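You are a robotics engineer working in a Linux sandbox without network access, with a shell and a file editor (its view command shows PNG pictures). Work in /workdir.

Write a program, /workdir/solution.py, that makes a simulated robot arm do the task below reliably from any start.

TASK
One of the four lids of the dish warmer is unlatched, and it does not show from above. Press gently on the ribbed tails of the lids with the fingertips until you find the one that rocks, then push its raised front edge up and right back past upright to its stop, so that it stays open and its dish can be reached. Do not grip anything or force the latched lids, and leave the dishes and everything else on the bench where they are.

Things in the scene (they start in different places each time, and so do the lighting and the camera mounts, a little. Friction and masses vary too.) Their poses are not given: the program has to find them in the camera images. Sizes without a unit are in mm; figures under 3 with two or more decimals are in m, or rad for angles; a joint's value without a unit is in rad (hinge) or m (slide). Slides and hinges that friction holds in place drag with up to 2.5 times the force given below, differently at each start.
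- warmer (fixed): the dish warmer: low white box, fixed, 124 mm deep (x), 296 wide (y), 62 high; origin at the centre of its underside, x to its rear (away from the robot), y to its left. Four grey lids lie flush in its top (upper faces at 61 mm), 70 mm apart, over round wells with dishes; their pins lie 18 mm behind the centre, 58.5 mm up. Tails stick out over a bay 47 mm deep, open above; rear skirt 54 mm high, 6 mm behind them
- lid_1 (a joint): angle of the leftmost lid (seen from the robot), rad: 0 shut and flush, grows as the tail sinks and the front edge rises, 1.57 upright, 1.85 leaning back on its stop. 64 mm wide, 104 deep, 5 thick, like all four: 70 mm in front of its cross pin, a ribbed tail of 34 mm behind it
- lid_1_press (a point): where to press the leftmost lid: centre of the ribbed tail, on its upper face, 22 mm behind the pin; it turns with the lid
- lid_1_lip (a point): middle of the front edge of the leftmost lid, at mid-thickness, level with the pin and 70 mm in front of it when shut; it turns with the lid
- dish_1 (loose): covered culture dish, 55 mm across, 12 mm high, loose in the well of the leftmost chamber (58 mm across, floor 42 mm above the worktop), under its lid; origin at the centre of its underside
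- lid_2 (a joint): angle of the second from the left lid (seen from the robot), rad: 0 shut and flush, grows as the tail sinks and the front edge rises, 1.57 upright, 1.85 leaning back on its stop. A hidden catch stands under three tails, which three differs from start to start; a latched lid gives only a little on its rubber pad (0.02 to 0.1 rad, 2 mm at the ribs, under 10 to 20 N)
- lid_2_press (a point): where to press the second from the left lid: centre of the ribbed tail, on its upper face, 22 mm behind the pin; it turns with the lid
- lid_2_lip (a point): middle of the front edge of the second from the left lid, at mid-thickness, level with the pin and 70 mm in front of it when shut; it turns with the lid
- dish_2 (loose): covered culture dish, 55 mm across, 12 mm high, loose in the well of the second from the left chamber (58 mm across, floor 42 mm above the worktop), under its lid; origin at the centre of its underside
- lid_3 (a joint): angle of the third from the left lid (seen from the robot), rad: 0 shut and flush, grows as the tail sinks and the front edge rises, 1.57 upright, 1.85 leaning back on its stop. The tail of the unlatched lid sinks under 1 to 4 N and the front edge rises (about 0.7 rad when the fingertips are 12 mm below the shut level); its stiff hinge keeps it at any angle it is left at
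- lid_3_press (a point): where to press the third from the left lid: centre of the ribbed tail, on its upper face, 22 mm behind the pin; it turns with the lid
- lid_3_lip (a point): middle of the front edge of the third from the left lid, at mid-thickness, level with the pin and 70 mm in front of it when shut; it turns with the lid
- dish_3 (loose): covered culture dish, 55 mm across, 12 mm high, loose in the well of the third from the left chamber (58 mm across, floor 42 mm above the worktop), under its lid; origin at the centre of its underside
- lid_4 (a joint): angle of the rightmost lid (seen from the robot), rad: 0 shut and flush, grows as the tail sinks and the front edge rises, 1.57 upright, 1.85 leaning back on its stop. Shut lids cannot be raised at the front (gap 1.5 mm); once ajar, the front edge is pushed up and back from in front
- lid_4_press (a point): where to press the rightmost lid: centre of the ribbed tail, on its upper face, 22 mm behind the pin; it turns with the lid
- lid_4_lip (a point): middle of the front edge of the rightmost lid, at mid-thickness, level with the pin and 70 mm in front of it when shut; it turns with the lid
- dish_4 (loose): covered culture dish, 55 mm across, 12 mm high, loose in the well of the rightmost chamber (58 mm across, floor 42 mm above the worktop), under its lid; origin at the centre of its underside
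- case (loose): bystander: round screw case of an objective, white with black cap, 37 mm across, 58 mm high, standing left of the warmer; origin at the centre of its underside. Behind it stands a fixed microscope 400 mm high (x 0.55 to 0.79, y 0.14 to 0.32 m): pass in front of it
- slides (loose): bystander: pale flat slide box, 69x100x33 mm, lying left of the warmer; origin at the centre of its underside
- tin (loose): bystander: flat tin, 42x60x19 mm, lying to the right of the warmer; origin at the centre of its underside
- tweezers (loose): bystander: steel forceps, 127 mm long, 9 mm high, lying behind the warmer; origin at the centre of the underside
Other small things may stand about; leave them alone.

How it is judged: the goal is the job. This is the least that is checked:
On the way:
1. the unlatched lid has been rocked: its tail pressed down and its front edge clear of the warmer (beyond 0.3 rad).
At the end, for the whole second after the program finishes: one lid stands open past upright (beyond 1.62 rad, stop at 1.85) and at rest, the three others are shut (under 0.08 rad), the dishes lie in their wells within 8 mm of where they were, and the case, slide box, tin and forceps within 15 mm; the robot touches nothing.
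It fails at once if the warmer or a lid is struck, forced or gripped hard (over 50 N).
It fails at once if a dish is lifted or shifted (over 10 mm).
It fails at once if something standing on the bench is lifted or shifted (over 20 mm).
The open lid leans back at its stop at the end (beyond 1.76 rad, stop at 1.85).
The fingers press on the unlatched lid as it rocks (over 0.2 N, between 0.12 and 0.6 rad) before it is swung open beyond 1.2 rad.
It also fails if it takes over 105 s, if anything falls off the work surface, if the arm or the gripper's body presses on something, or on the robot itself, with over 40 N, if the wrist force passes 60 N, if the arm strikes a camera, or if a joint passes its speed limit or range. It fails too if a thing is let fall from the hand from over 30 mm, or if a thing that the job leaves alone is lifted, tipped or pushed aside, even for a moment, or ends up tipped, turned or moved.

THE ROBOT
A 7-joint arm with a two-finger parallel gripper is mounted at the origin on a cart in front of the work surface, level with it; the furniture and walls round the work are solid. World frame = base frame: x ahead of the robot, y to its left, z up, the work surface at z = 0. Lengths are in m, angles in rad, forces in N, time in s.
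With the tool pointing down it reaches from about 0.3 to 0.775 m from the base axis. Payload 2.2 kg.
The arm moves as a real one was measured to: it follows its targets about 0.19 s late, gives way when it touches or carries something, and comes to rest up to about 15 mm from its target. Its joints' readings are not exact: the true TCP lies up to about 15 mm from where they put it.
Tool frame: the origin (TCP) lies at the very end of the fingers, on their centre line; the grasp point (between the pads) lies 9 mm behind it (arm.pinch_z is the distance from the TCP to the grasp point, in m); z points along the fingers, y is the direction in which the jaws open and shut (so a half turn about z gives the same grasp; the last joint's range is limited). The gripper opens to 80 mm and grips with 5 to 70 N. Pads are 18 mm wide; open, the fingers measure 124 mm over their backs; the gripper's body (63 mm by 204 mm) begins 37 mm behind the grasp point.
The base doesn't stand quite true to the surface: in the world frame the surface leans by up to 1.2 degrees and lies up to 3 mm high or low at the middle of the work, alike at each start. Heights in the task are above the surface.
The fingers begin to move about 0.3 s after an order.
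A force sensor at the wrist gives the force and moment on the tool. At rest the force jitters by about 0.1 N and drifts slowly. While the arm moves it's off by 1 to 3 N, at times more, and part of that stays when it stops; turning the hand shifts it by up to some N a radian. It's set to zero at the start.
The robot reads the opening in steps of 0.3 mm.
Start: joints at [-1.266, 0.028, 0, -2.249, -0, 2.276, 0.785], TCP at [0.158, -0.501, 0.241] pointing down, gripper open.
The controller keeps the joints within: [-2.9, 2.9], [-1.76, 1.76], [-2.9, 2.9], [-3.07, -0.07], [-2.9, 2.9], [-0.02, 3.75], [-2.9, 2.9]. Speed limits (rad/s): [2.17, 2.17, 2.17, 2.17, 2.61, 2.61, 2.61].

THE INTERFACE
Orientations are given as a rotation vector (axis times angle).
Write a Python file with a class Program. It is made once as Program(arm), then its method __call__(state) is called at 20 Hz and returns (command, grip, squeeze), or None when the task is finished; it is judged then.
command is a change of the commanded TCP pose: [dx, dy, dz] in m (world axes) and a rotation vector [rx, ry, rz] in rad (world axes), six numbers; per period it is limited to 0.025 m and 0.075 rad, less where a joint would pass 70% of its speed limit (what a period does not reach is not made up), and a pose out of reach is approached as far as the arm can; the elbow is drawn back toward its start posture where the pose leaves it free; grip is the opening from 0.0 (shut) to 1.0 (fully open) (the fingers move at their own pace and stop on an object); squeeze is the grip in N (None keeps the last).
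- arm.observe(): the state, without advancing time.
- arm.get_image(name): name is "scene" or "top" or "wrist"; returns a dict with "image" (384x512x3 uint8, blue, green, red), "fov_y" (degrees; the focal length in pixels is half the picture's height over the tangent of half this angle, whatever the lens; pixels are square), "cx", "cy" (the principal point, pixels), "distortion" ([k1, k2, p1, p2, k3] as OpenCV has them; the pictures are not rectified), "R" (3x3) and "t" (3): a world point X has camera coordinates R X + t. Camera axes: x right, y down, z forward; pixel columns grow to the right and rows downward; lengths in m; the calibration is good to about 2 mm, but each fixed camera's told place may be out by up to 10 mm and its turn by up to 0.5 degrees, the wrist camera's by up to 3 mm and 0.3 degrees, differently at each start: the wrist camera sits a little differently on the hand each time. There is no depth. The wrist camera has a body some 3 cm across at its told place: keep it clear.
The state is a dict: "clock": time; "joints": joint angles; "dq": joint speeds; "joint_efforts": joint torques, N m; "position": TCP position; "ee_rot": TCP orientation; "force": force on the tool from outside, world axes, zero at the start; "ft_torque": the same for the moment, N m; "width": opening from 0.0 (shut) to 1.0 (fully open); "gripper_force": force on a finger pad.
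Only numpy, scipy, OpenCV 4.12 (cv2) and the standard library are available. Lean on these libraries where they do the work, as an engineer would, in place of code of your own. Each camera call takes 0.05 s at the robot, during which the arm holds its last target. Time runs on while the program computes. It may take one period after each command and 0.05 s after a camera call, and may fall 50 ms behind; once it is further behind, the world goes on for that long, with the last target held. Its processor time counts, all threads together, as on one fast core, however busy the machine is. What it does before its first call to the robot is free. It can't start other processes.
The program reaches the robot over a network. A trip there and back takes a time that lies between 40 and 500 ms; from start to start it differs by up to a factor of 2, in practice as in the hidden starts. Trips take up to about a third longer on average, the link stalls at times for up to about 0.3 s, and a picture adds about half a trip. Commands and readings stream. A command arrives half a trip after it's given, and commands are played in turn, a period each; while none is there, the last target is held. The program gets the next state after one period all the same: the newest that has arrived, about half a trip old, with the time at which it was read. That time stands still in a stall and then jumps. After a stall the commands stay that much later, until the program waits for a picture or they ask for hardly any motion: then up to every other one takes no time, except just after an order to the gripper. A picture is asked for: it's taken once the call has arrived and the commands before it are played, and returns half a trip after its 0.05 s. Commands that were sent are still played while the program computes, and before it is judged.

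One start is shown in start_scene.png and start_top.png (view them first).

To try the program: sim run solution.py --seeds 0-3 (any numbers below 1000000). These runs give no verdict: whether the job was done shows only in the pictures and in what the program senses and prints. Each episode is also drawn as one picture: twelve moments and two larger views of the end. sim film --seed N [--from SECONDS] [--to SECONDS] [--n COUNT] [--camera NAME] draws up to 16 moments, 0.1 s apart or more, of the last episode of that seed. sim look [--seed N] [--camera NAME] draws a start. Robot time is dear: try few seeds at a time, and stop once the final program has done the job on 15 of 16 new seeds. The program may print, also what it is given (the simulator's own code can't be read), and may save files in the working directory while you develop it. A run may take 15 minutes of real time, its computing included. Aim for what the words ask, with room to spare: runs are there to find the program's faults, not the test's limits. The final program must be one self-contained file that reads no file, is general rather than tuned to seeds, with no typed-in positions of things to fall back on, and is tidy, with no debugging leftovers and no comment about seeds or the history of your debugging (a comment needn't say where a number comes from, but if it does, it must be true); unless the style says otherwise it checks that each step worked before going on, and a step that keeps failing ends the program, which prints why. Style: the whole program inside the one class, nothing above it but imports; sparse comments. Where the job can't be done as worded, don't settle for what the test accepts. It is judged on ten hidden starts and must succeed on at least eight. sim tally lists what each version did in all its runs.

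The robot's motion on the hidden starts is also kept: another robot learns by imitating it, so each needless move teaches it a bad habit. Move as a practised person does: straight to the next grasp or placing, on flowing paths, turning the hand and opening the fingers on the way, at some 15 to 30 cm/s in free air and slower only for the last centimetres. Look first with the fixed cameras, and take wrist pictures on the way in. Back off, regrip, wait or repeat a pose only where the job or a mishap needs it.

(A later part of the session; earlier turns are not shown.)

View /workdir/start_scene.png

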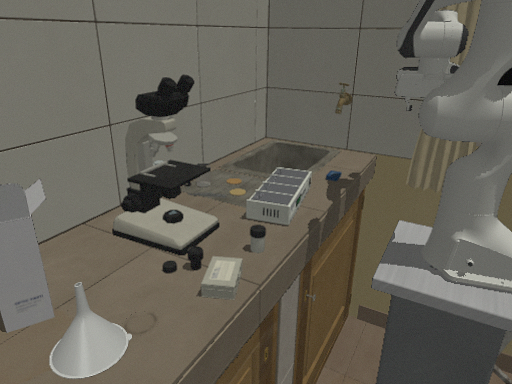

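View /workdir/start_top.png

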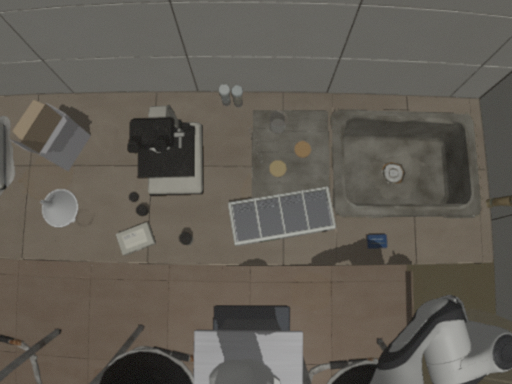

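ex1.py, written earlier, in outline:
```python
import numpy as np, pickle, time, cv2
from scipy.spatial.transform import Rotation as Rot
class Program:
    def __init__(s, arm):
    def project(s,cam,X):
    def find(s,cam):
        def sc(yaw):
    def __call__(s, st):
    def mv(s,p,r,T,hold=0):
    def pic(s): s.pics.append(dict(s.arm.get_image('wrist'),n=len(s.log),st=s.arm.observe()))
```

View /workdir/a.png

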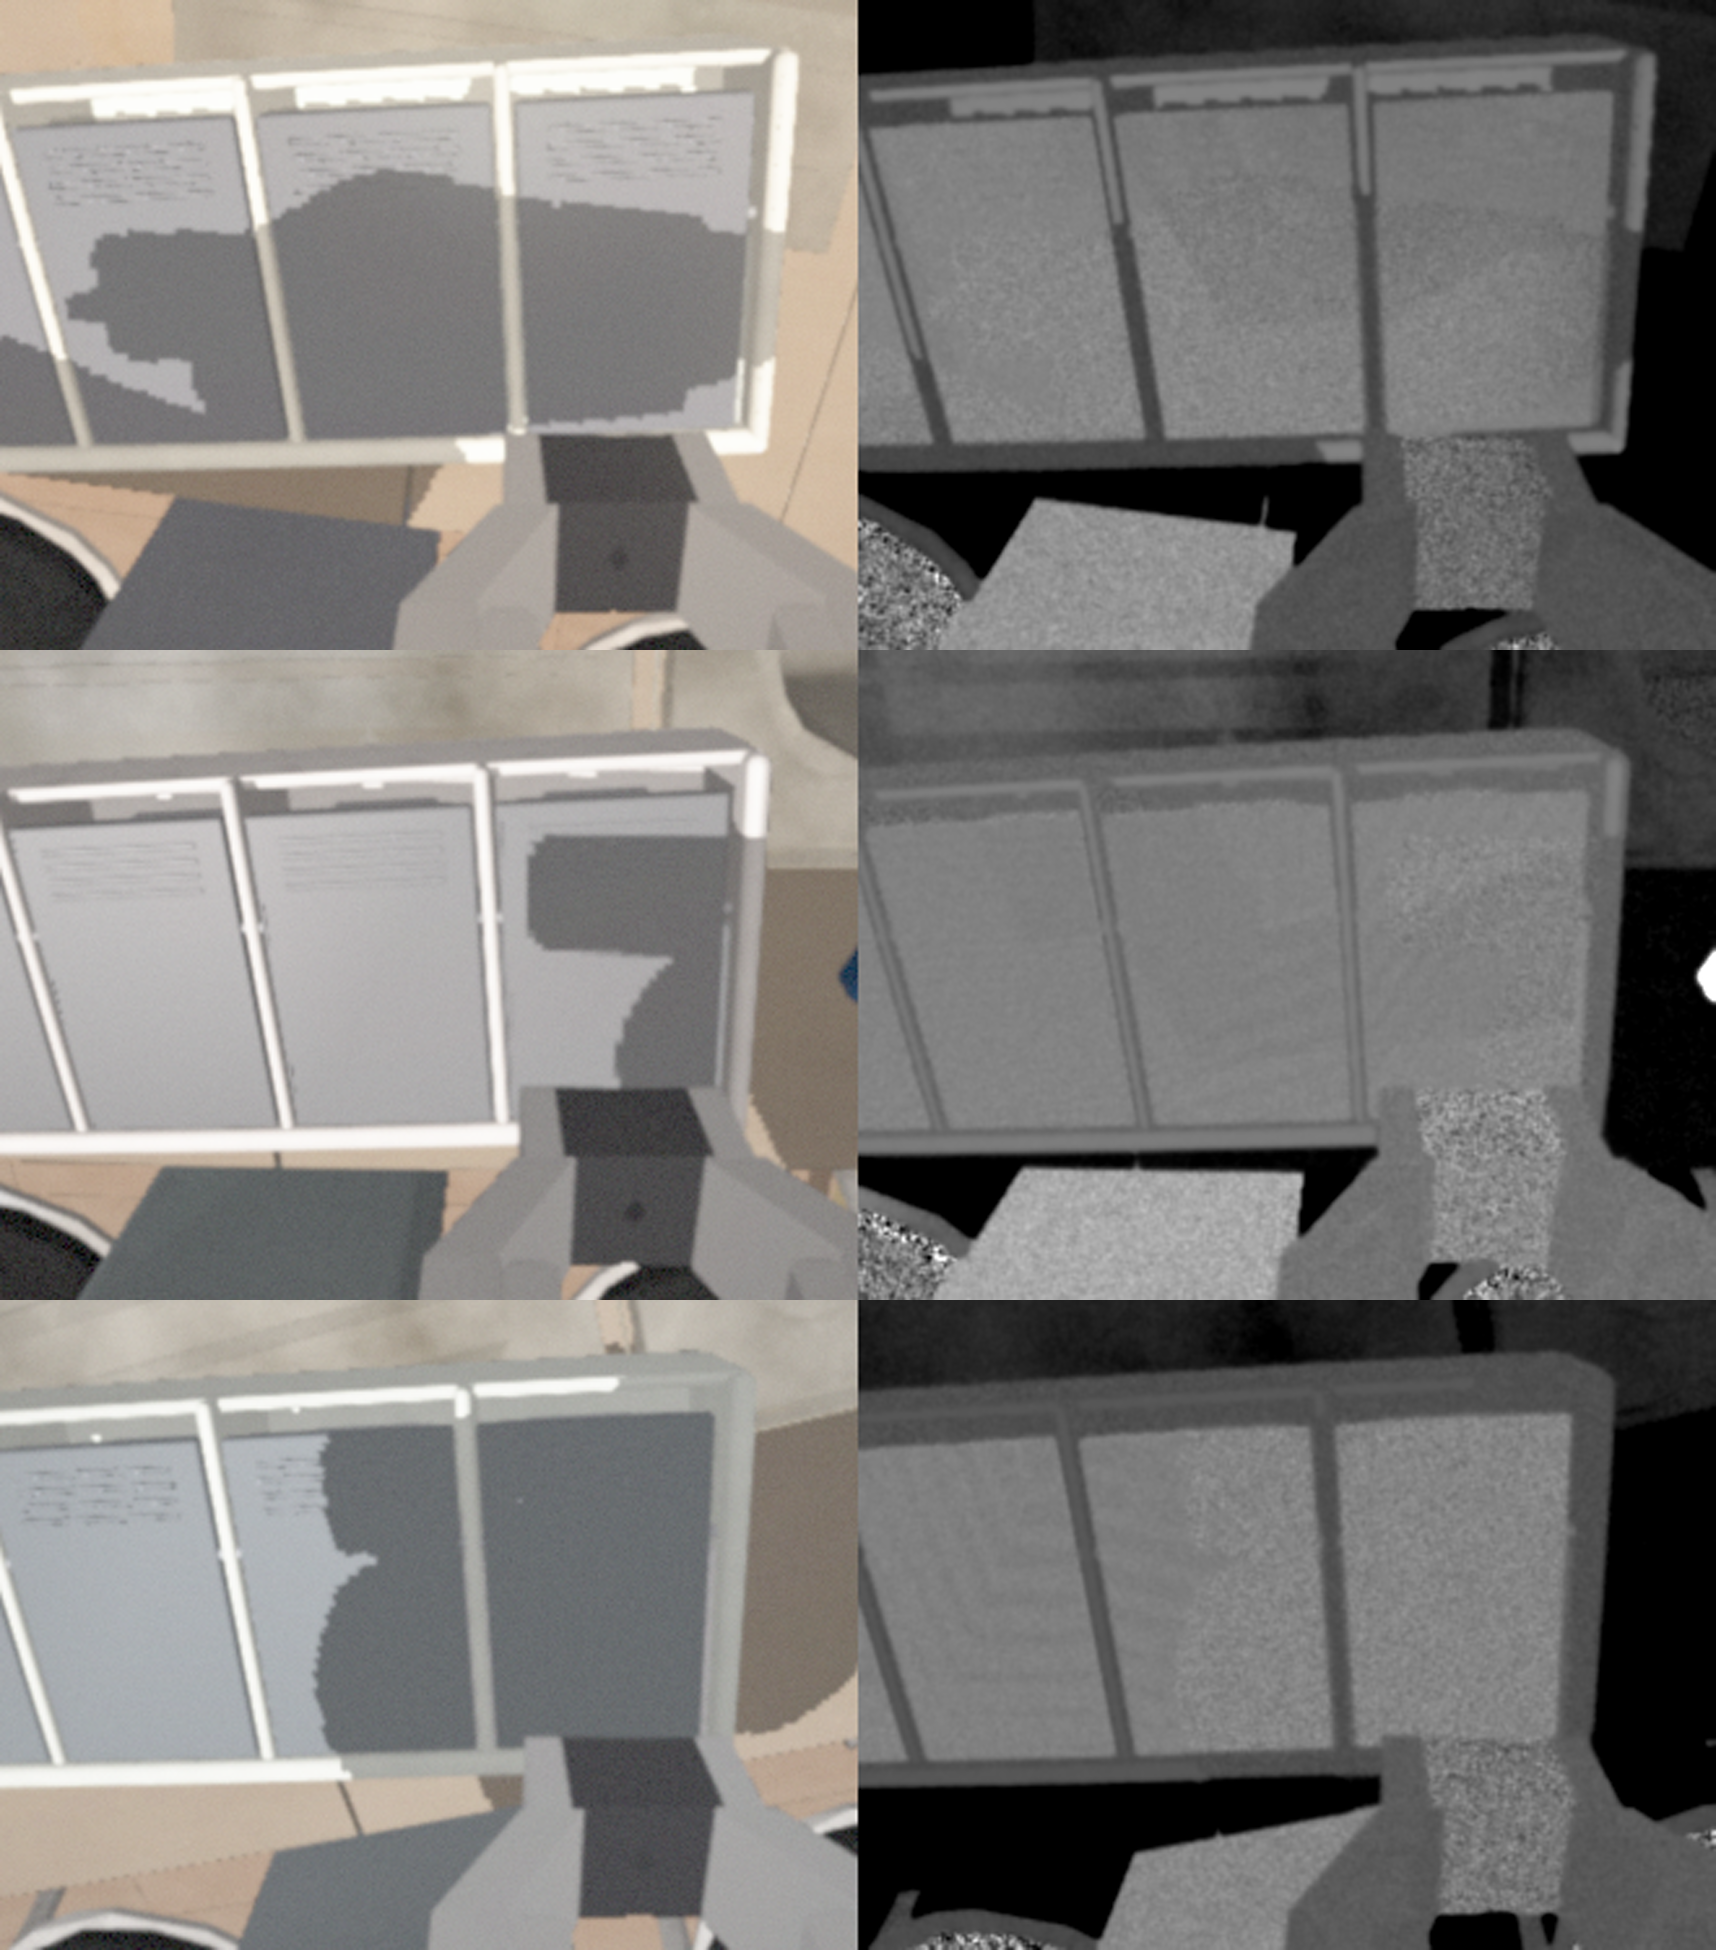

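```bash
cd /workdir; cat > fit.py <<'E'
import pickle,glob,cv2,numpy as np,time
from scipy.spatial.transform import Rotation as Rot
from scipy.optimize import least_squares
from scipy.ndimage import map_coordinates
from ex1 import Program
pr=Program(None).project
LY=(-.105,-.035,.035,.105)
def samp(im,uv): return map_coordinates(im,[uv[...,1],uv[...,0]],order=1,cval=np.nan)
def lidmap(cam,R,o):
    im=cv2.GaussianBlur(cam['image'].astype(np.float32),(0,0),.8)+3
    c=np.log(im[...,0]/im[...,2])
    c[268:,255:372]=c[295:,210:440]=c[355:]=np.nan
    g=np.array([(x,y+d,.061) for y in LY for d in(-.015,0,.015) for x in np.linspace(-.03,.03,9)])
    c0=np.nanmedian(samp(c,pr(cam,R.apply(g)+o)))
    return np.clip((c-c0+.08)/.06,0,1)*np.clip((240-im.max(2))/20,0,1)
def fit(cam,R,o):
    m=lidmap(cam,R,o)
    P,N=[],[]
    for y in LY:
        for u in np.linspace(-1,1,10):
            P+=[(.052,y+.026*u,.056),(-.052,y+.026*u,.061),(.045*u,y+.032,.061),(.045*u,y-.032,.061)]
            N+=[(1,0,0),(-1,0,0),(0,1,0),(0,-1,0)]
    P,N=np.array(P),np.array(N,float)
    top=np.array([0,0,.061])
    G=np.mgrid[-.03:.031:.003,-.03:.031:.003,-.016:.017:.008].reshape(3,-1).T
    b=cv2.GaussianBlur(m,(0,0),1.5)
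    S=R.apply(G)[:,None]+o
    sc=np.nansum(samp(b,pr(cam,S+R.apply(P-.003*N)[::3]))-samp(b,pr(cam,S+R.apply(P+.003*N)[::3])),1)
    q=np.r_[G[sc.argmax()],0,0,0]
    W=lambda q,X:(X-top)@(R*Rot.from_rotvec(q[3:])).as_matrix().T+o+R.apply(q[:3]+top)
    for reach in (.006,.003):
        t=np.arange(-reach,reach,.00025)
        uv=pr(cam,W(q,P[:,None]+t[:,None]*N[:,None]))
        v=samp(m,uv); d=v[:,:-6]-v[:,6:]
        ok=d.max(1)>.4
        k=d[ok].argmax(1)+3
        e=uv[ok,k]; tan=pr(cam,W(q,P+.001*np.cross(N,[0,0,1])))-pr(cam,W(q,P)); n=tan[ok][:,::-1]*[1,-1]; n/=np.linalg.norm(n,axis=1)[:,None]
        r=least_squares(lambda q:np.r_[((pr(cam,W(q,P[ok]))-e)*n).sum(1),q[3:]/.02],q,loss='soft_l1',f_scale=.7,x_scale=[1,1,1,10,10,10]); q=r.x
    return q,lambda X:W(q,X),ok.sum(),(abs(r.fun)<1.5).sum(),np.median(abs(r.fun))
if __name__=='__main__':
  np.set_printoptions(precision=1,suppress=True,linewidth=170)
  for f in sorted(glob.glob('d/ex1*')):
    L,Ps,w=pickle.load(open(f,'rb')); R=Rot.from_euler('z',w[3]); o=np.array([w[1],w[2],0])
    for c in Ps:
        t=time.process_time();q,W,a,b,e=fit(c,R,o)
        X=np.array([(.04,y,.061) for y in LY])
        print(q*1e3,a,b,round(e,2),R.inv().apply(W(X)-o)[:,[0,2]].T.ravel()*1e3,'tcp',R.inv().apply(c['st']['position']-o)*1e3,round(time.process_time()-t,2))
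    print('rot err',[(Rot.from_rotvec(c['st']['ee_rot'])*Rot.from_rotvec(L[-1]['cr']).inv()).as_rotvec()*1e3 for c in Ps])
    c=Ps[3];T=Rot.from_rotvec(c['st']['ee_rot']);print(pr(c,T.apply([[.0087,0,0],[.0087,0,-.018]])+c['st']['position']),T.inv().apply(-np.array(c['R']).T@c['t']-c['st']['position'])*1e3)
  D=[pickle.load(open(f,'rb')) for f in sorted(glob.glob('d/start*'))]
  for d in D:
    g=d['wrist']['image'].astype(float).mean(2)
    print([260+np.diff(g[260:295,a:a+8].mean(1)).argmin()+.5 for a in (180,420)],end=' ')
  d=D[0]; out=[]
  for n,(x0,y0) in (('top',(100,80)),('scene',(90,70))):
    out.append(cv2.resize((255*(d[n]['image'][y0:y0+190,x0:x0+150]/255)**.6).astype(np.uint8),None,fx=5,fy=5,interpolation=cv2.INTER_CUBIC))
    for z,col in((0,(0,0,255)),(.13,(0,255,0))):
      uv=(pr(d[n],np.array([(.55,.14,z),(.79,.14,z),(.79,.32,z),(.55,.32,z)]))-[x0,y0])*5+2
      cv2.polylines(out[-1],[uv.astype(np.int32)],True,col)
  cv2.imwrite('a.png',np.hstack(out))
E
python3 fit.py
```

View /workdir/a.png

```text
[  1.1 -19.9  -2.2 -10.9 -31.5   2.2] 142 143 0.32 [41.2 41.1 41.  40.8 61.2 60.4 59.6 58.9] tcp [ 26.  -99.8 162.9] 0.07
[  1.1 -19.8  -2.3  -9.2 -28.6   1.2] 136 137 0.3 [41.2 41.2 41.1 41.  60.8 60.1 59.5 58.8] tcp [  26.8 -104.6  160.5] 0.05
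[  1.8 -18.3  -1.7  -8.5 -11.8   3.2] 68 68 0.56 [42.1 41.9 41.7 41.5 60.6 60.  59.4 58.8] tcp [  38.4 -104.7  101. ] 0.05
[  3.4 -17.6  -0.1 -19.2  -7.5   4.1] 64 63 0.43 [43.8 43.6 43.3 43.  63.2 61.8 60.5 59.1] tcp [ 45.8 -38.1  96.4] 0.05
[  5.1 -16.8   1.4 -18.4  -1.2   4.5] 52 48 0.55 [45.6 45.3 45.  44.7 64.3 63.  61.8 60.5] tcp [46.1 31.9 96.4] 0.05
[  9.  -15.3   3.3  -7.7 -11.5  13. ] 32 31 0.47 [50.4 49.5 48.6 47.6 65.6 65.  64.5 63.9] tcp [ 46.4 102.   96.2] 0.05
[  6.5 -14.6   0.4  -9.1 -21.4  11. ] 87 86 0.48 [47.6 46.8 46.1 45.3 63.2 62.6 61.9 61.3] tcp [-16.3  31.3  86.2] 0.05
[  7.1 -13.6   0.3  -8.4 -17.3  13.6] 76 69 0.57 [48.5 47.6 46.6 45.7 62.9 62.3 61.7 61.1] tcp [-21.2  32.9  60.7] 0.05
[  4.6 -15.9   1.1 -19.8   0.    5.6] 53 49 0.74 [45.2 44.8 44.4 44.  64.2 62.8 61.4 60. ] tcp [40.5 30.8 91.1] 0.05
rot err [array([  7.1,   1.8, -23.8]), array([-10.2,   8.1,  -6.6]), array([-7.9, 13.1,  1.8]), array([-5.7, 17.2,  9.1]), array([-7.3, 17.1, 12.4]), array([-9.2, 16.6, 14.3]), array([-11.6,  17.7,  -4.8]), array([-10.1,   9. ,  -3.9]), array([-10.9, -16. ,  15.3])]
[[307.1 266.5]
 [316.2 298. ]] [ 68.3 -18.4 -92.5]
[-11.1 -14.7  -1.2 -22.8   3.6  13.3] 127 95 0.84 [30.3 29.4 28.5 27.5 62.  60.4 58.8 57.2] tcp [ 25.9 -99.4 162.9] 0.05
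[-10.6 -14.5  -1.6 -23.9   9.   16.7] 123 77 1.23 [31.1 29.9 28.8 27.6 61.6 59.9 58.2 56.5] tcp [  26.4 -104.   160.9] 0.05
[ -8.6 -13.2  -1.  -17.3  31.6  54.7] 56 44 0.87 [37.1 33.2 29.4 25.6 60.5 59.3 58.2 57. ] tcp [  38.4 -104.1  101.1] 0.05
[ -2.3 -11.2  -0.6 -19.5  -2.4  11.9] 62 56 0.38 [38.9 38.1 37.3 36.4 62.5 61.2 59.8 58.4] tcp [ 45.8 -37.7  96.6] 0.05
[ -7.4 -10.7   0.9 -12.1   1.9  15.6] 45 42 0.37 [34.3 33.2 32.1 31.  63.  62.2 61.4 60.5] tcp [46.1 32.2 96.5] 0.05
[-5.3 -9.1  2.4 -5.4 -3.1 12.6] 32 28 0.34 [36.  35.1 34.2 33.4 64.1 63.7 63.3 63. ] tcp [ 46.4 102.3  96.3] 0.05
[ -7.7  -8.1   0.1 -12.7  -8.1  18.1] 83 65 0.51 [34.1 32.9 31.6 30.3 62.8 61.9 61.  60.1] tcp [-16.4  31.3  86.3] 0.05
[-7.4 -7.3 -0.3 -7.5 -5.2 20.6] 64 55 0.68 [34.7 33.3 31.8 30.4 61.7 61.1 60.6 60.1] tcp [-21.3  32.9  60.9] 0.05
[ -7.5  -9.8   0.6 -13.1  -2.2  16. ] 44 41 0.57 [34.2 33.1 32.  30.8 63.1 62.2 61.2 60.3] tcp [40.4 31.3 91.3] 0.05
rot err [array([  9. ,   2.3, -22.8]), array([-8.1, 10.8, -6.5]), array([-6.5, 14.2, -1.2]), array([-3.1, 17.6, 10. ]), array([-4.6, 17.7, 13.1]), array([-6.4, 17.5, 15. ]), array([-9.3, 19.2, -4.7]), array([-8.9, 13.4, -3.8]), array([-13.5, -14.4,  16.5])]
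[[307.1 266.5]
 [316.2 298. ]] [ 68.3 -18.4 -92.5]
[ -4.9 -11.5  -1.8  -5.2 -21.3  14.7] 138 141 0.31 [36.6 35.6 34.5 33.5 60.6 60.2 59.8 59.5] tcp [  25.1 -100.2  162.7] 0.05
[ -4.4 -11.4  -1.6  -6.7 -15.3  17.4] 135 136 0.33 [37.4 36.2 35.  33.7 60.7 60.3 59.8 59.3] tcp [  25.8 -104.5  161.2] 0.05
[ -4.8 -10.1  -1.2  -4.1 -11.3  16.4] 58 57 0.42 [36.9 35.8 34.6 33.5 60.7 60.4 60.1 59.8] tcp [  38.3 -104.8  101.1] 0.05
[ -2.8  -9.7  -0.   -7.9 -10.8  19.5] 66 65 0.38 [39.2 37.9 36.5 35.2 62.2 61.7 61.1 60.6] tcp [ 45.5 -36.7  97.4] 0.05
[ -1.   -9.    0.9 -11.1  -8.5  23.7] 53 49 0.42 [41.5 39.9 38.2 36.6 63.4 62.6 61.8 61. ] tcp [46.6 33.3 96.3] 0.05
[  0.3  -8.5   1.6 -13.9  -9.9  22.9] 39 42 0.63 [42.6 41.  39.4 37.8 64.5 63.5 62.5 61.5] tcp [ 41.  102.5  96.5] 0.05
[ -1.   -6.4   0.4  -3.4 -16.3  22.5] 87 90 0.31 [41.4 39.8 38.2 36.6 62.4 62.2 61.9 61.7] tcp [-15.7  32.8  86.5] 0.05
[ -1.   -5.7   0.2   1.7 -10.8  23.9] 66 68 0.21 [41.5 39.9 38.2 36.5 61.5 61.6 61.7 61.9] tcp [-20.8  33.3  61.1] 0.05
[-1.2 -8.2  0.9 -7.4 -5.8 24.1] 47 48 0.38 [41.3 39.6 37.9 36.2 62.9 62.4 61.8 61.3] tcp [41.  34.1 91.2] 0.05
rot err [array([ 10.1,   5.4, -19.1]), array([-4.8, 13. , -7.4]), array([-4.7, 14.2, -2. ]), array([-3.1, 17.8,  9.9]), array([-4.3, 17.8, 13.1]), array([-6.5, 16.4, 14.3]), array([-9.7, 19. , -4. ]), array([-7.9, 13.9, -3.7]), array([-14.5, -13.5,  -3.6])]
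[[307.  266.5]
 [316.1 298. ]] [ 68.3 -18.4 -92.5]
[np.float64(276.5), np.float64(275.5)] [np.float64(277.5), np.float64(278.5)] [np.float64(274.5), np.float64(273.5)] [np.float64(278.5), np.float64(277.5)] [np.float64(266.5), np.float64(266.5)] [np.float64(276.5), np.float64(275.5)] [np.float64(268.5), np.float64(267.5)] [np.float64(274.5), np.float64(273.5)]
```

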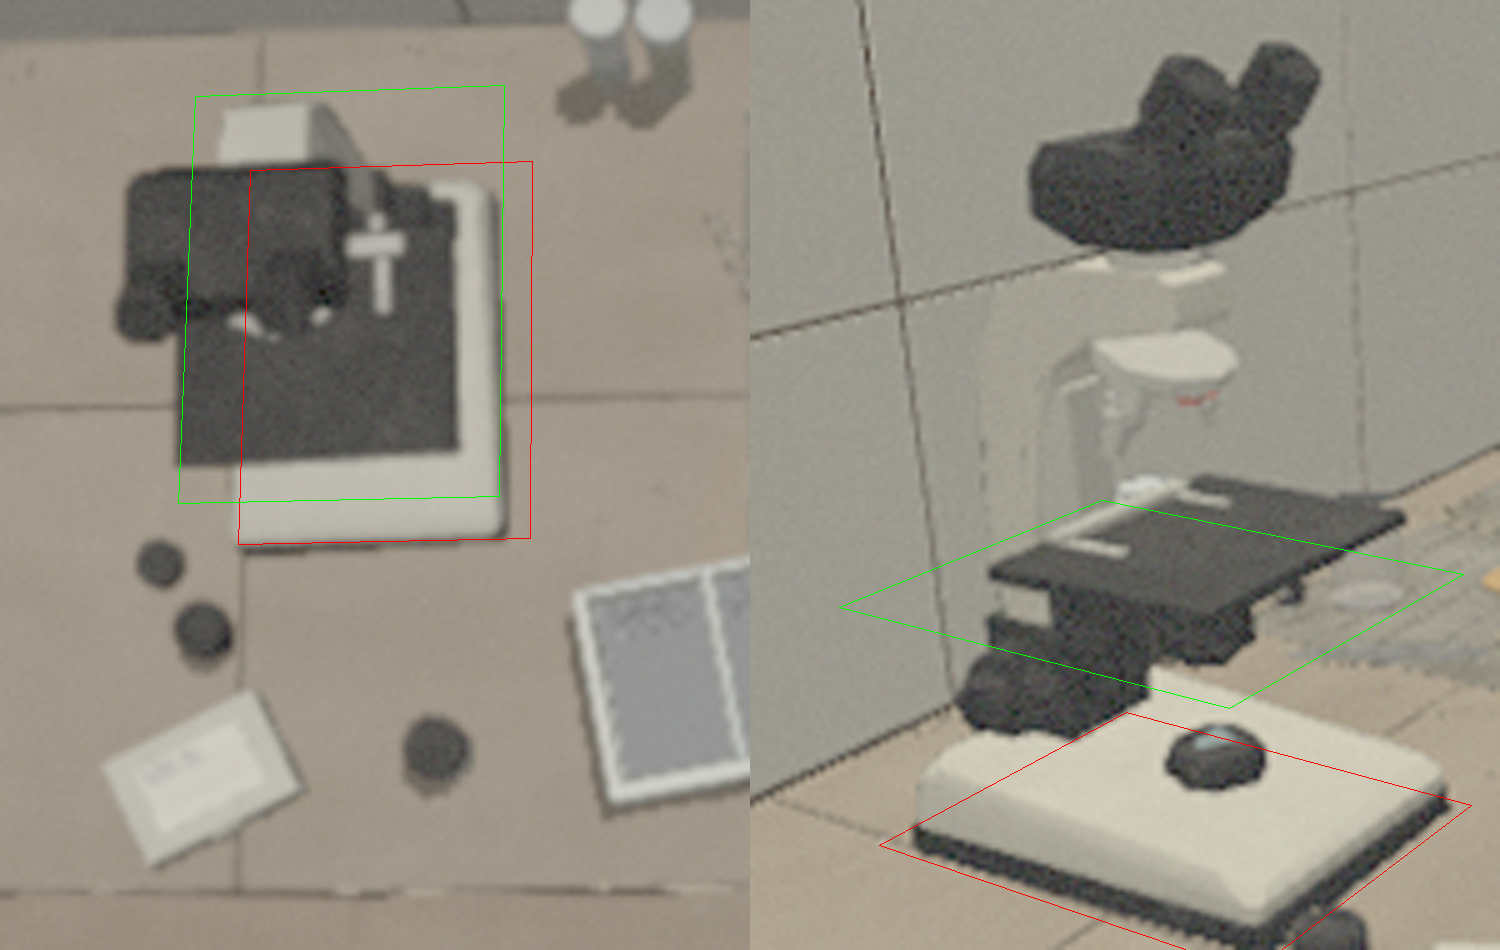

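```bash
cd /workdir; cat > solution.py <<'E'
import cv2
import numpy as np
from scipy.interpolate import BSpline
from scipy.ndimage import map_coordinates
from scipy.optimize import least_squares
from scipy.spatial.transform import Rotation


class Program:
    """Presses the lids' tails from right to left and swings open the lid that rocks."""

    DT = 0.05
    # Warmer frame: x to its rear, y to its left, origin midway along the line of the pins.
    PIN = np.array([0.018, 0.0, 0.0585])
    LID_Y = {4: -0.105, 3: -0.035, 2: 0.035, 1: 0.105}
    FRONT, TAIL, HALF_WIDTH, FACE = 0.070, 0.034, 0.032, 0.0025
    STOP = 1.85
    HALF_PAD = 0.009
    PRESS_X, PRESS_DEPTH = 0.024, 0.013
    # Pushing with a force F, the arm stays about SLACK + F / STIFFNESS short of its target.
    SLACK, STIFFNESS = 0.0035, 1000.0

    class Failed(Exception):
        pass

    def __init__(self, arm):
        self.arm = arm
        self.steps = self.job()
        self.state = self.target = self.hand = self.tare = None
        self.axes = self.origin = self.mount_error = None

    def __call__(self, state):
        self.state = state
        try:
            return next(self.steps), 0.0, 10.0
        except StopIteration:
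            return None
        except self.Failed as why:
            print("Stopped:", why)
            return None

    # The job

    def job(self):
        self.target = np.array(self.state["position"])
        self.hand = Rotation.from_rotvec(self.state["ee_rot"])
        self.look("top", self.find_warmer)
        square = self.axes * Rotation.from_euler("x", np.pi)
        yield from self.glide(4, [(-0.06, 0.13), (0.0, 0.09)], speed=0.3, hand=square)
        self.look("wrist", self.first_fit)
        yield self.step(self.target)
        self.tare = np.array(self.state["force"])

        lid, angle = yield from self.find_free_lid()
        for _ in range(3):
            at_stop = yield from self.swing_open(lid, angle)
            angle = self.lid_angle(self.wrist_picture(), lid)
            if at_stop and angle > 1.7:
                print(f"Lid {lid} is open at its stop (seen at {angle:.2f} rad).")
                return
            if angle < 0.4:
                lid, angle = yield from self.find_free_lid([lid])
        raise self.Failed(f"lid {lid} does not reach its stop (at about {angle:.2f} rad)")

    def find_free_lid(self, lids=(4, 3, 2, 1)):
        aim = self.PRESS_X + 0.002
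        for force, order in ((7.0, lids), (14.0, lids[::-1])):
            for lid in order:
                x, y, z = self.to_warmer(self.target)
                way = [(x, y, 0.024)] if z < 0.02 else []
                way += [(aim, 0.026), (aim, 0.006)]
                yield from self.glide(lid, way, speed=0.18, end_speed=0.04)
                yield from self.push((0, 0, -1), -self.FACE, self.PRESS_DEPTH, force, refit=True)
                x, _, z = self.to_warmer(self.state["position"])
                if self.FACE - z > 0.007:
                    edge = x - self.HALF_PAD
                    return lid, np.arctan2(-z, edge) + np.arcsin(self.FACE / np.hypot(edge, z))
        yield from self.glide(lid, [(aim, 0.05)])
        raise self.Failed("no lid rocks under a gentle press")

    def swing_open(self, lid, angle):
        x, _, z = self.to_warmer(self.target)
        over = self.FRONT * np.sin(min(angle + 0.15, np.pi / 2)) + 0.018
        front, low = self.against_lip(angle - 0.1)
        stop_x, stop_z = self.against_lip(self.STOP)
        way = [(x, 0.02), (-0.01, over)] if z < 0.02 else []
        way += [(front - 0.018, over), (front - 0.018, low)]
        way += [self.against_lip(a) for a in np.linspace(min(angle, 1.5), 1.7, 6)]
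        yield from self.glide(lid, way, speed=0.18, end_speed=0.04)
        blocked = yield from self.push((1, 0, 0), stop_x, 0.012, 4.0)
        x = self.to_warmer(self.state["position"])[0]
        yield from self.glide(lid, [(x - 0.015, stop_z + 0.005), (-0.04, 0.10)])
        return blocked and abs(x - stop_x) < 0.009

    def against_lip(self, angle):
        """Fingertip (x, z) with the upright fingers resting on the lid's front edge."""
        s, c = np.sin(angle), np.cos(angle)
        reach = self.FRONT if c > 0 else self.FRONT - 0.014
        return -reach * c - self.FACE * s - self.HALF_PAD, max(self.FRONT * s - 0.014, 0.014)

    # Motion

    def to_world(self, points):
        return np.asarray(points) @ self.axes.as_matrix().T + self.origin

    def to_warmer(self, point):
        return self.axes.inv().apply(point - self.origin)

    def step(self, target, hand=None):
        hand = self.hand if hand is None else hand
        command = np.r_[target - self.target, (hand * self.hand.inv()).as_rotvec()]
        self.target, self.hand = target, hand
        return command

    def glide(self, lid, way, speed=0.2, end_speed=0.0, hand=None, accel=0.7):
        """Rounded path by points (x, y, z), or (x, z) in line with a lid."""
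        # Off-centre on the leftmost lid, to keep the hand away from the microscope.
        y = self.LID_Y[lid] - (0.006 if lid == 1 else 0.0)
        way = [p if len(p) == 3 else (p[0], y, p[1]) for p in way]
        corners = np.vstack([self.target, self.to_world(way)])
        degree = min(2, len(way))
        knots = np.pad(np.linspace(0, 1, len(corners) - degree + 1), degree, "edge")
        curve = BSpline(knots, corners, degree)
        u = np.linspace(0, 1, 300)
        ds = np.linalg.norm(np.diff(curve(u), axis=0), axis=1)
        s = np.r_[0, np.cumsum(ds)]
        bend = np.linalg.norm(np.cross(curve(u, 1), curve(u, 2)), axis=1) + 1e-12
        radius = np.linalg.norm(curve(u, 1), axis=1) ** 3 / bend
        v2 = np.clip(accel * radius, 0.03**2, speed**2)
        v2[0], v2[-1] = 0.0, end_speed**2
        gain = 2 * accel * s
        v2 = np.minimum.accumulate(v2 - gain) + gain
        v2 = np.minimum.accumulate((v2 + gain)[::-1])[::-1] - gain
        v = np.sqrt(np.maximum(v2, 1e-8))
        t = np.r_[0, np.cumsum(2 * ds / (v[1:] + v[:-1]))]
        start = self.hand
        turn = np.zeros(3) if hand is None else (hand * start.inv()).as_rotvec()
        for now in np.linspace(0, t[-1], int(t[-1] / self.DT) + 2)[1:]:
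            turned = Rotation.from_rotvec(turn * np.interp(now, t, s) / s[-1])
            yield self.step(curve(np.interp(now, t, u)), turned * start)

    def push(self, direction, surface, travel, force, refit=False):
        """Push up to `travel` past `surface`; True if something holds against `force`.

        The target never leads the fingers by more than the force needs, however slow the link.
        """
        along = self.axes.apply(direction)
        lead = self.SLACK + (force + 1.5) / self.STIFFNESS
        extra, history = 0.0, []
        for _ in range(round(8 / self.DT)):
            clock = self.state["clock"]
            depth = (self.state["position"] - self.origin) @ along - surface
            load = (self.tare - self.state["force"]) @ along
            earlier = [d for when, d in history if when < clock - 0.18]
            still = bool(earlier) and abs(depth - earlier[-1]) < 0.0003
            if load > force + 10 or (still and load > force):
                return True
            if depth > travel - 0.002:
                return False
            ordered = (self.target - self.origin) @ along - surface
            final = travel + self.SLACK + max(load, 0) / self.STIFFNESS
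            advance = np.clip(min(max(depth, 0) + lead, final) + extra - ordered, 0, 0.04 * self.DT)
            if still and advance < 0.001 and clock > history[-1][0]:
                extra = min(extra + 0.006 * self.DT, 0.008)
            history.append((clock, depth))
            yield self.step(self.target + advance * along)
            if refit and advance < 0.001:
                refit = False
                self.fit_lids(self.wrist_picture(), turn_sd=0.002)
        return False

    # Vision

    def look(self, camera, locate):
        for _ in range(3):
            if locate(self.arm.get_image(camera)):
                return
        raise self.Failed(f"the warmer is not to be seen in the {camera} picture")

    def wrist_picture(self):
        cam = self.arm.get_image("wrist")
        return dict(cam, t=cam["t"] + self.mount_error)

    @staticmethod
    def project(cam, points):
        focal = cam["image"].shape[0] / 2 / np.tan(np.radians(cam["fov_y"]) / 2)
        k1, k2, p1, p2, k3 = cam["distortion"]
        seen = points @ np.transpose(cam["R"]) + cam["t"]
        x, y = seen[..., 0] / seen[..., 2], seen[..., 1] / seen[..., 2]
        r2 = x * x + y * y
        scale = 1 + r2 * (k1 + r2 * (k2 + r2 * k3)) + 2 * (p1 * y + p2 * x)
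        flat = np.stack([x * scale + p2 * r2, y * scale + p1 * r2], -1)
        return focal * flat + (cam["cx"], cam["cy"])

    @staticmethod
    def sample(image, pixels):
        return map_coordinates(image, [pixels[..., 1], pixels[..., 0]], order=1, cval=np.nan)

    def find_warmer(self, cam):
        """Match the white rim and dividers in a plan view at the height of the lids."""
        cell = 0.003
        xs, ys = np.mgrid[0.2:0.9:cell, -0.6:0.5:cell]
        plane = np.dstack([xs, ys, np.full_like(xs, self.PIN[2] + self.FACE)])
        white = np.log(cam["image"].min(2).astype(np.float32) + 10)
        plan = cv2.remap(white, self.project(cam, plane).astype(np.float32), None, cv2.INTER_LINEAR)
        ridges = cv2.GaussianBlur(cv2.morphologyEx(plan, cv2.MORPH_TOPHAT, np.ones((7, 7))), (0, 0), 1)
        a, b = np.mgrid[-50:51, -58:59] * cell

        def match(yaw):
            x = abs(a * np.cos(yaw) + b * np.sin(yaw)) - 0.059
            y = abs(b * np.cos(yaw) - a * np.sin(yaw))
            off = np.max([np.abs([x, y, y - 0.07, y - 0.143]).min(0), x, y - 0.143], axis=0)
            frame = np.exp(-0.5 * (off / 0.004) ** 2).astype(np.float32)
            _, score, _, (j, i) = cv2.minMaxLoc(cv2.matchTemplate(ridges, frame, cv2.TM_CCOEFF_NORMED))
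            return score, yaw, i + 50, j + 58

        yaw = max(map(match, np.radians(np.arange(-36, 37, 3))))[1]
        score, yaw, i, j = max(map(match, yaw + np.radians(np.linspace(-1.5, 1.5, 7))))
        self.axes = Rotation.from_euler("z", yaw)
        self.origin = self.axes.apply(self.PIN) + (xs[i, j], ys[i, j], 0)
        return score > 0.5

    @staticmethod
    def lid_cues(cam):
        """Lids are darker and bluer than their frame; the gripper is blanked out."""
        image = np.log(cv2.GaussianBlur(cam["image"].astype(np.float32), (0, 0), 0.8) + 3)
        image[260:, 250:372] = image[290:, 205:440] = image[350:] = np.nan
        return -image[..., 1], image[..., 0] - image[..., 2]

    def edge_strength(self, cues, inside, outside):
        dark, blue = (self.sample(cue, inside) - self.sample(cue, outside) for cue in cues)
        return np.tanh(dark / 0.4) + np.tanh(blue / 0.08)

    def outline(self):
        points, normals = [], []
        for y in self.LID_Y.values():
            for x, dy in np.linspace((-0.064, -0.028), (0.029, 0.028), 14):
                points += [(self.TAIL, y + dy, -self.FACE), (-self.FRONT, y + dy, self.FACE),
                           (x, y + self.HALF_WIDTH, self.FACE), (x, y - self.HALF_WIDTH, self.FACE)]
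                normals += [(1, 0, 0), (-1, 0, 0), (0, 1, 0), (0, -1, 0)]
        return np.array(points), np.array(normals)

    def first_fit(self, cam):
        # The row in which the black pads end tells how the camera sits on the hand.
        state = self.arm.observe()
        tip = state["position"] + Rotation.from_rotvec(state["ee_rot"]).apply((0.008, 0, -0.0015))
        rows = np.log(cam["image"][258:286, 298:318].mean((1, 2)) + 3)
        row = 258.5 + np.diff(rows).argmin()
        self.mount_error = np.array([0, np.clip((row - 271) * 0.00037, -0.003, 0.003), 0])
        cam = dict(cam, t=cam["t"] + self.mount_error)

        points, normals = (part[::5] for part in self.outline())
        shifts = np.mgrid[-0.033:0.034:0.003, -0.036:0.037:0.003, -0.016:0.017:0.008].reshape(3, -1).T
        inside, outside = (self.project(cam, self.to_world(shifts[:, None] + points + side * normals))
                           for side in (-0.0025, 0.0025))
        scores = np.nansum(self.edge_strength(self.lid_cues(cam), inside, outside), axis=1)
        return self.fit_lids(cam, turn_sd=0.02, shift=shifts[scores.argmax()])

    def fit_lids(self, cam, turn_sd, shift=(0, 0, 0)):
        """Refine the warmer's pose on the lids' edges; a poor fit changes nothing."""
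        cues = self.lid_cues(cam)
        points, normals = self.outline()
        guess = pose = np.r_[shift, 0.0, 0.0, 0.0]
        spread = np.repeat([0.002, turn_sd], 3)

        def pixels(pose, points):
            moved = points @ Rotation.from_rotvec(pose[3:]).as_matrix().T + pose[:3]
            return self.project(cam, self.to_world(moved))

        for reach in (0.006, 0.003):
            offsets = np.arange(-reach, reach, 0.00025)[:, None]
            lines = pixels(pose, points[:, None] + offsets * normals[:, None])
            strength = self.edge_strength(cues, lines[:, :-6], lines[:, 6:])
            found = strength.max(1) > 0.5
            if found.sum() < 25:
                return False
            edges = lines[found, strength[found].argmax(1) + 3]
            model = points[found]
            tangent = pixels(pose, model + np.cross(normals[found], (0, 0, 0.001))) - pixels(pose, model)
            across = tangent[:, ::-1] * (1, -1) / np.linalg.norm(tangent, axis=1, keepdims=True)
            fit = least_squares(
                lambda p: np.r_[((pixels(p, model) - edges) * across).sum(1), (p - guess) / spread],
                pose, loss="cauchy", x_scale=spread, ftol=1e-4)
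            pose = fit.x
        if np.mean(abs(fit.fun[:-6]) < 2) < 0.6:
            return False
        self.origin = self.to_world(pose[:3])
        self.axes = self.axes * Rotation.from_rotvec(pose[3:])
        return True

    def lid_angle(self, cam, lid):
        return 1.85
E
sed -i '/state = self.arm.observe()/d;/tip = state\["position"\]/d' solution.py
cat > dbg_tail.py <<'E'

import pickle, time
Base=Program
class Program(Base):
    def __init__(s,arm):
        s.log=[];s.pics=[];np.set_printoptions(precision=1,suppress=True,linewidth=150)
        class A:
            def get_image(_,n):
                c=arm.get_image(n); s.pics.append(dict(c,name=n,n=len(s.log),axes=s.axes,origin=s.origin,me=s.mount_error)); return c
        super().__init__(A())
    def __call__(s,st):
        o=super().__call__(st)
        s.log.append(dict(st,cmd=s.to_warmer(s.target),p=s.to_warmer(st['position']),f=s.axes.inv().apply(st['force']-(0 if s.tare is None else s.tare))))
        if o is None:
            k=f'd/run_{time.time_ns()}.pkl';print(k);pickle.dump((s.log,s.pics,getattr(s,'lid',0)),open(k,'wb'))
        return o
    def push(s,*a,**k):
        n=len(s.log);t=s.state['clock']
        r=yield from super().push(*a,**k)
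        print('push',r,'t %.1f-%.1f'%(t,s.state['clock']),'p',s.to_warmer(s.state['position'])*1e3,'cmd',s.to_warmer(s.target)*1e3,'f',s.log[-1]['f'])
        return r
    def fit_lids(s,*a,**k):
        o=s.origin;r=super().fit_lids(*a,**k);print('  fit',r,s.axes.inv().apply(s.origin-o)*1e3,*([s.mount_error*1e3] if 'shift' in k else []));return r
    def swing_open(s,lid,angle):
        s.lid=lid;print('swing',lid,round(angle,2));return (yield from super().swing_open(lid,angle))
E
cat > t1.py <<'E'
import pickle,glob,numpy as np,time
from solution import Program
from scipy.spatial.transform import Rotation as Rot
np.set_printoptions(precision=1,suppress=True,linewidth=170)
for f in sorted(glob.glob('d/ex1*')):
    L,Ps,w=pickle.load(open(f,'rb')); R=Rot.from_euler('z',w[3]); o=np.array([w[1],w[2],0])
    p=Program(None);p.axes=R;p.origin=o+R.apply(p.PIN)
    for i,c in enumerate(Ps):
        t=time.process_time()
        ok=p.first_fit(c) if i==0 else p.fit_lids(dict(c,t=c['t']+p.mount_error),.002)
        X=np.array([(.022,y,.0025) for y in p.LID_Y.values()])
        print(ok,R.inv().apply(p.to_world(X)-o)[:,[0,2]].T.ravel()*1e3,(R.inv()*p.axes).as_rotvec()*1e3,round(time.process_time()-t,2))
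    print(p.mount_error*1e3)
E
python3 t1.py
```

```text
True [44.5 44.2 44.  43.7 60.8 59.9 59.  58.1] [-12.9 -17.5   3.9] 0.05
True [45.  44.7 44.3 43.9 61.3 60.3 59.4 58.4] [-13.5 -16.8   5.3] 0.01
True [45.2 44.8 44.4 44.1 61.  60.1 59.3 58.5] [-12.  -16.5   5.2] 0.01
True [47.7 47.  46.3 45.7 61.9 61.  60.2 59.3] [-12.2 -15.9   9.6] 0.01
True [51.1 49.8 48.4 47.1 63.9 62.8 61.7 60.6] [-15.5 -14.1  19.3] 0.02
True [53.5 52.2 50.8 49.5 65.2 64.1 63.  61.9] [-15.9 -14.   19.6] 0.01
True [50.8 49.9 48.9 48.  63.5 62.5 61.5 60.5] [-13.9 -14.1  13.4] 0.01
True [51.  50.1 49.2 48.3 62.5 61.9 61.4 60.8] [ -7.9 -14.   13. ] 0.01
True [50.7 49.6 48.4 47.3 64.  62.8 61.6 60.4] [-17.1 -13.4  16.3] 0.01
[0.  2.4 0. ]
True [32.8 31.9 31.1 30.2 59.7 58.7 57.8 56.9] [-13.1   0.4  12.1] 0.04
True [32.2 31.4 30.6 29.8 59.4 58.4 57.4 56.4] [-14.3   0.5  11. ] 0.01
True [32.2 31.4 30.5 29.7 59.3 58.2 57.1 56.1] [-15.2  -0.3  11.7] 0.01
True [33.4 32.7 31.9 31.1 61.3 60.7 60.  59.3] [-9.4 -0.2 10.9] 0.01
True [35.8 35.  34.2 33.5 63.8 63.1 62.5 61.9] [-8.6 -0.6 11.2] 0.01
True [36.2 35.5 34.7 33.9 63.1 62.5 61.9 61.3] [-8.8 -0.9 10.9] 0.01
True [36.7 35.5 34.2 33.  60.9 60.2 59.5 58.8] [-9.7 -1.1 17.6] 0.01
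True [36.1 35.2 34.2 33.3 56.7 58.5 60.2 62. ] [25.5 -1.6 13.3] 0.02
True [33.1 33.3 33.5 33.7 57.3 59.1 60.9 62.6] [25.2 -1.7 -2.6] 0.01
[0.  2.8 0. ]
True [39.5 38.6 37.6 36.7 59.5 59.4 59.3 59.3] [ -1.2 -10.   13.4] 0.04
True [39.8 38.8 37.9 36.9 59.8 59.7 59.5 59.4] [-2.  -9.3 14.1] 0.01
True [39.2 38.2 37.3 36.3 59.7 59.5 59.4 59.2] [ -2.5 -10.1  13.9] 0.01
True [41.  40.  39.  38.  61.4 61.2 60.9 60.6] [-3.9 -9.8 14.7] 0.01
True [43.2 41.6 40.1 38.5 62.5 61.8 61.1 60.3] [-10.  -10.3  22.3] 0.01
True [45.  43.4 41.8 40.3 63.4 62.7 62.  61.2] [-10.3 -10.5  22.4] 0.01
True [44.8 43.1 41.5 39.8 61.7 61.3 60.9 60.5] [-5.9 -9.3 23.5] 0.01
True [44.8 43.2 41.6 40.  61.3 61.3 61.2 61.2] [-0.5 -9.1 22.9] 0.02
True [43.4 41.8 40.2 38.5 62.4 61.8 61.2 60.6] [-8.4 -9.6 23.3] 0.01
[0.  2.8 0. ]
```

```bash
cd /workdir; python3 - <<'E'
s=open('solution.py').read()
s=s.replace("self.fit_lids(self.wrist_picture(), turn_sd=0.002)","self.fit_lids(self.wrist_picture(), np.zeros(3))")
s=s.replace("self.fit_lids(cam, turn_sd=0.02, shift=shifts[scores.argmax()])","self.fit_lids(cam, np.r_[shifts[scores.argmax()], 0, 0, 0])")
s=s.replace('''turn_sd, shift=(0, 0, 0)):
        """Refine the warmer's pose on the lids' edges; a poor fit changes nothing."""''','''guess):
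        """Fit a shift (3) or a shift and turn (6) to the lids' edges; a poor fit changes nothing."""''')
s=s.replace('''        guess = pose = np.r_[shift, 0.0, 0.0, 0.0]
        spread = np.repeat([0.002, turn_sd], 3)

        def pixels(pose, points):
            moved = points @ Rotation.from_rotvec(pose[3:]).as_matrix().T + pose[:3]
            return self.project(cam, self.to_world(moved))
''','''        pose, spread = guess, np.repeat([0.002, 0.015], 3)[:len(guess)]

        def turn(pose):
            return Rotation.from_rotvec(pose[3:]) if len(pose) == 6 else Rotation.identity()

        def pixels(pose, points):
            return self.project(cam, self.to_world(points @ turn(pose).as_matrix().T + pose[:3]))
''')
s=s.replace("fit.fun[:-6]","fit.fun[:len(model)]").replace("self.axes * Rotation.from_rotvec(pose[3:])","self.axes * turn(pose)")
open('solution.py','w').write(s)
E
sed -i "s/if 'shift' in k/if len(a[1])==6/" dbg_tail.py; sed -i 's/,\.002)$/,np.zeros(3))/' t1.py; python3 t1.py | cut -c1-50; cat solution.py dbg_tail.py > dbg.py; sim run dbg.py --seeds 0-2
```

```text
True [44.5 44.2 44.  43.7 60.8 59.9 59.  58.1] [-1
True [44.8 44.6 44.3 44.1 61.2 60.3 59.4 58.5] [-1
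True [45.  44.7 44.5 44.2 61.  60.1 59.3 58.4] [-1
True [46.5 46.3 46.  45.8 61.8 60.9 60.  59.1] [-1
True [49.  48.7 48.5 48.2 63.9 63.  62.1 61.2] [-1
True [51.6 51.4 51.1 50.9 66.4 65.5 64.6 63.7] [-1
True [49.3 49.  48.7 48.5 63.2 62.3 61.4 60.5] [-1
True [49.4 49.2 48.9 48.7 63.5 62.6 61.7 60.8] [-1
True [48.8 48.5 48.2 48.  63.9 63.  62.1 61.2] [-1
[0.  2.4 0. ]
True [32.8 31.9 31.1 30.2 59.6 58.7 57.8 56.9] [-1
True [32.3 31.5 30.6 29.8 59.2 58.3 57.4 56.5] [-1
True [32.2 31.4 30.5 29.7 58.9 58.  57.1 56.2] [-1
True [33.4 32.6 31.7 30.9 61.4 60.5 59.6 58.7] [-1
True [35.8 35.  34.1 33.3 64.2 63.3 62.4 61.5] [-1
True [36.  35.2 34.4 33.5 63.2 62.3 61.4 60.5] [-1
True [35.9 35.1 34.2 33.4 61.6 60.7 59.8 58.9] [-1
True [35.9 35.1 34.2 33.4 63.5 62.6 61.7 60.9] [-1
True [35.9 35.  34.2 33.4 63.9 63.  62.1 61.2] [-1
[0.  2.8 0. ]
True [39.5 38.6 37.6 36.7 59.5 59.4 59.3 59.2] [-1
True [39.7 38.8 37.8 36.9 59.7 59.6 59.5 59.5] [-1
True [39.1 38.2 37.3 36.3 59.5 59.4 59.4 59.3] [-1
True [41.  40.  39.1 38.2 61.3 61.2 61.2 61.1] [-1
True [42.3 41.4 40.4 39.5 61.8 61.8 61.7 61.6] [-1
True [44.1 43.1 42.2 41.3 62.5 62.4 62.4 62.3] [-1
True [43.2 42.3 41.3 40.4 60.8 60.8 60.7 60.6] [-1
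True [43.3 42.4 41.5 40.5 61.1 61.  60.9 60.8] [-1
True [42.5 41.5 40.6 39.7 62.  61.9 61.8 61.8] [-1
[0.  2.8 0. ]
seed 0: ran (18.8 s)
  peaks (forces smoothed over 0.04 s; joint_speed as a share of its limit): {'wrist_N': 12.98, 'joint_speed': 0.27}
  printed:
      fit True [ -2.5 -11.8  -1.6] [0.  2.8 0. ]
      fit True [-1.4  1.5  0.1]
    push True t 3.5-4.6 p [  21.3 -104.1    2.4] cmd [  27.4 -106.5   -9.6] f [-6.3  1.8 12. ]
      fit True [1.7 1.1 0.2]
    push True t 5.5-6.6 p [ 24.5 -36.2   2.4] cmd [ 24.3 -36.1  -9.7] f [-3.8  1.  11.2]
      fit True [1.9 0.7 0.8]
    push True t 7.5-8.6 p [23.5 34.4  2.2] cmd [ 24.1  34.3 -10.3] f [-4.2  0.8 12. ]
      fit False [0. 0. 0.]
    push False t 9.4-13.0 p [23.3 97.9 -8.5] cmd [ 26.   99.  -21.3] f [-1.   0.   5.7]
    swing 1 0.69
    push True t 15.1-16.3 p [ 7.1 98.2 57.7] cmd [16.3 99.  55.4] f [-3.8 -0.4  2.8]
    Lid 1 is open at its stop (seen at 1.85 rad).
    d/run_1799216137657225241.pkl
seed 1: ran (14.02 s)
  peaks (forces smoothed over 0.04 s; joint_speed as a share of its limit): {'wrist_N': 9.49, 'joint_speed': 0.25}
  printed:
      fit True [  2.6 -20.2  -2.1] [0.  2.4 0. ]
      fit True [-0.2  1.7 -0.4]
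    push False t 3.6-8.3 p [  22.9 -104.7   -8.5] cmd [  26.2 -106.7  -23.4] f [-1.4  1.   6.4]
    swing 4 0.7
    push True t 10.4-11.6 p [   7.5 -108.    58.5] cmd [  17.1 -105.    55.4] f [-3.7 -0.6  2.1]
    Lid 4 is open at its stop (seen at 1.85 rad).
    d/run_1799216132963106384.pkl
seed 2: ran (14.33 s)
  peaks (forces smoothed over 0.04 s; joint_speed as a share of its limit): {'wrist_N': 14.15, 'joint_speed': 0.26}
  printed:
      fit True [ -9.7 -13.9  -3.1] [0. 3. 0.]
      fit True [-1.7  3.  -1. ]
    push True t 3.3-4.3 p [  22.1 -104.2    4.1] cmd [  27.7 -108.    -9.5] f [-6.7  3.2 12.4]
      fit True [1.9 0.5 1.4]
    push False t 5.1-8.7 p [ 25.1 -34.6  -8.6] cmd [ 24.1 -35.5 -19.4] f [-0.6  0.7  4.8]
    swing 3 0.63
    push True t 10.8-11.9 p [  6.7 -38.5  58.5] cmd [ 16.  -35.   55.4] f [-3.9 -0.5  2.6]
    Lid 3 is open at its stop (seen at 1.85 rad).
    d/run_1799216135169211032.pkl
seed 0 drawn, picture: /workdir/pics/film_14_0.png
seed 1 drawn, picture: /workdir/pics/film_14_1.png
seed 2 drawn, picture: /workdir/pics/film_14_2.png
3 run
```

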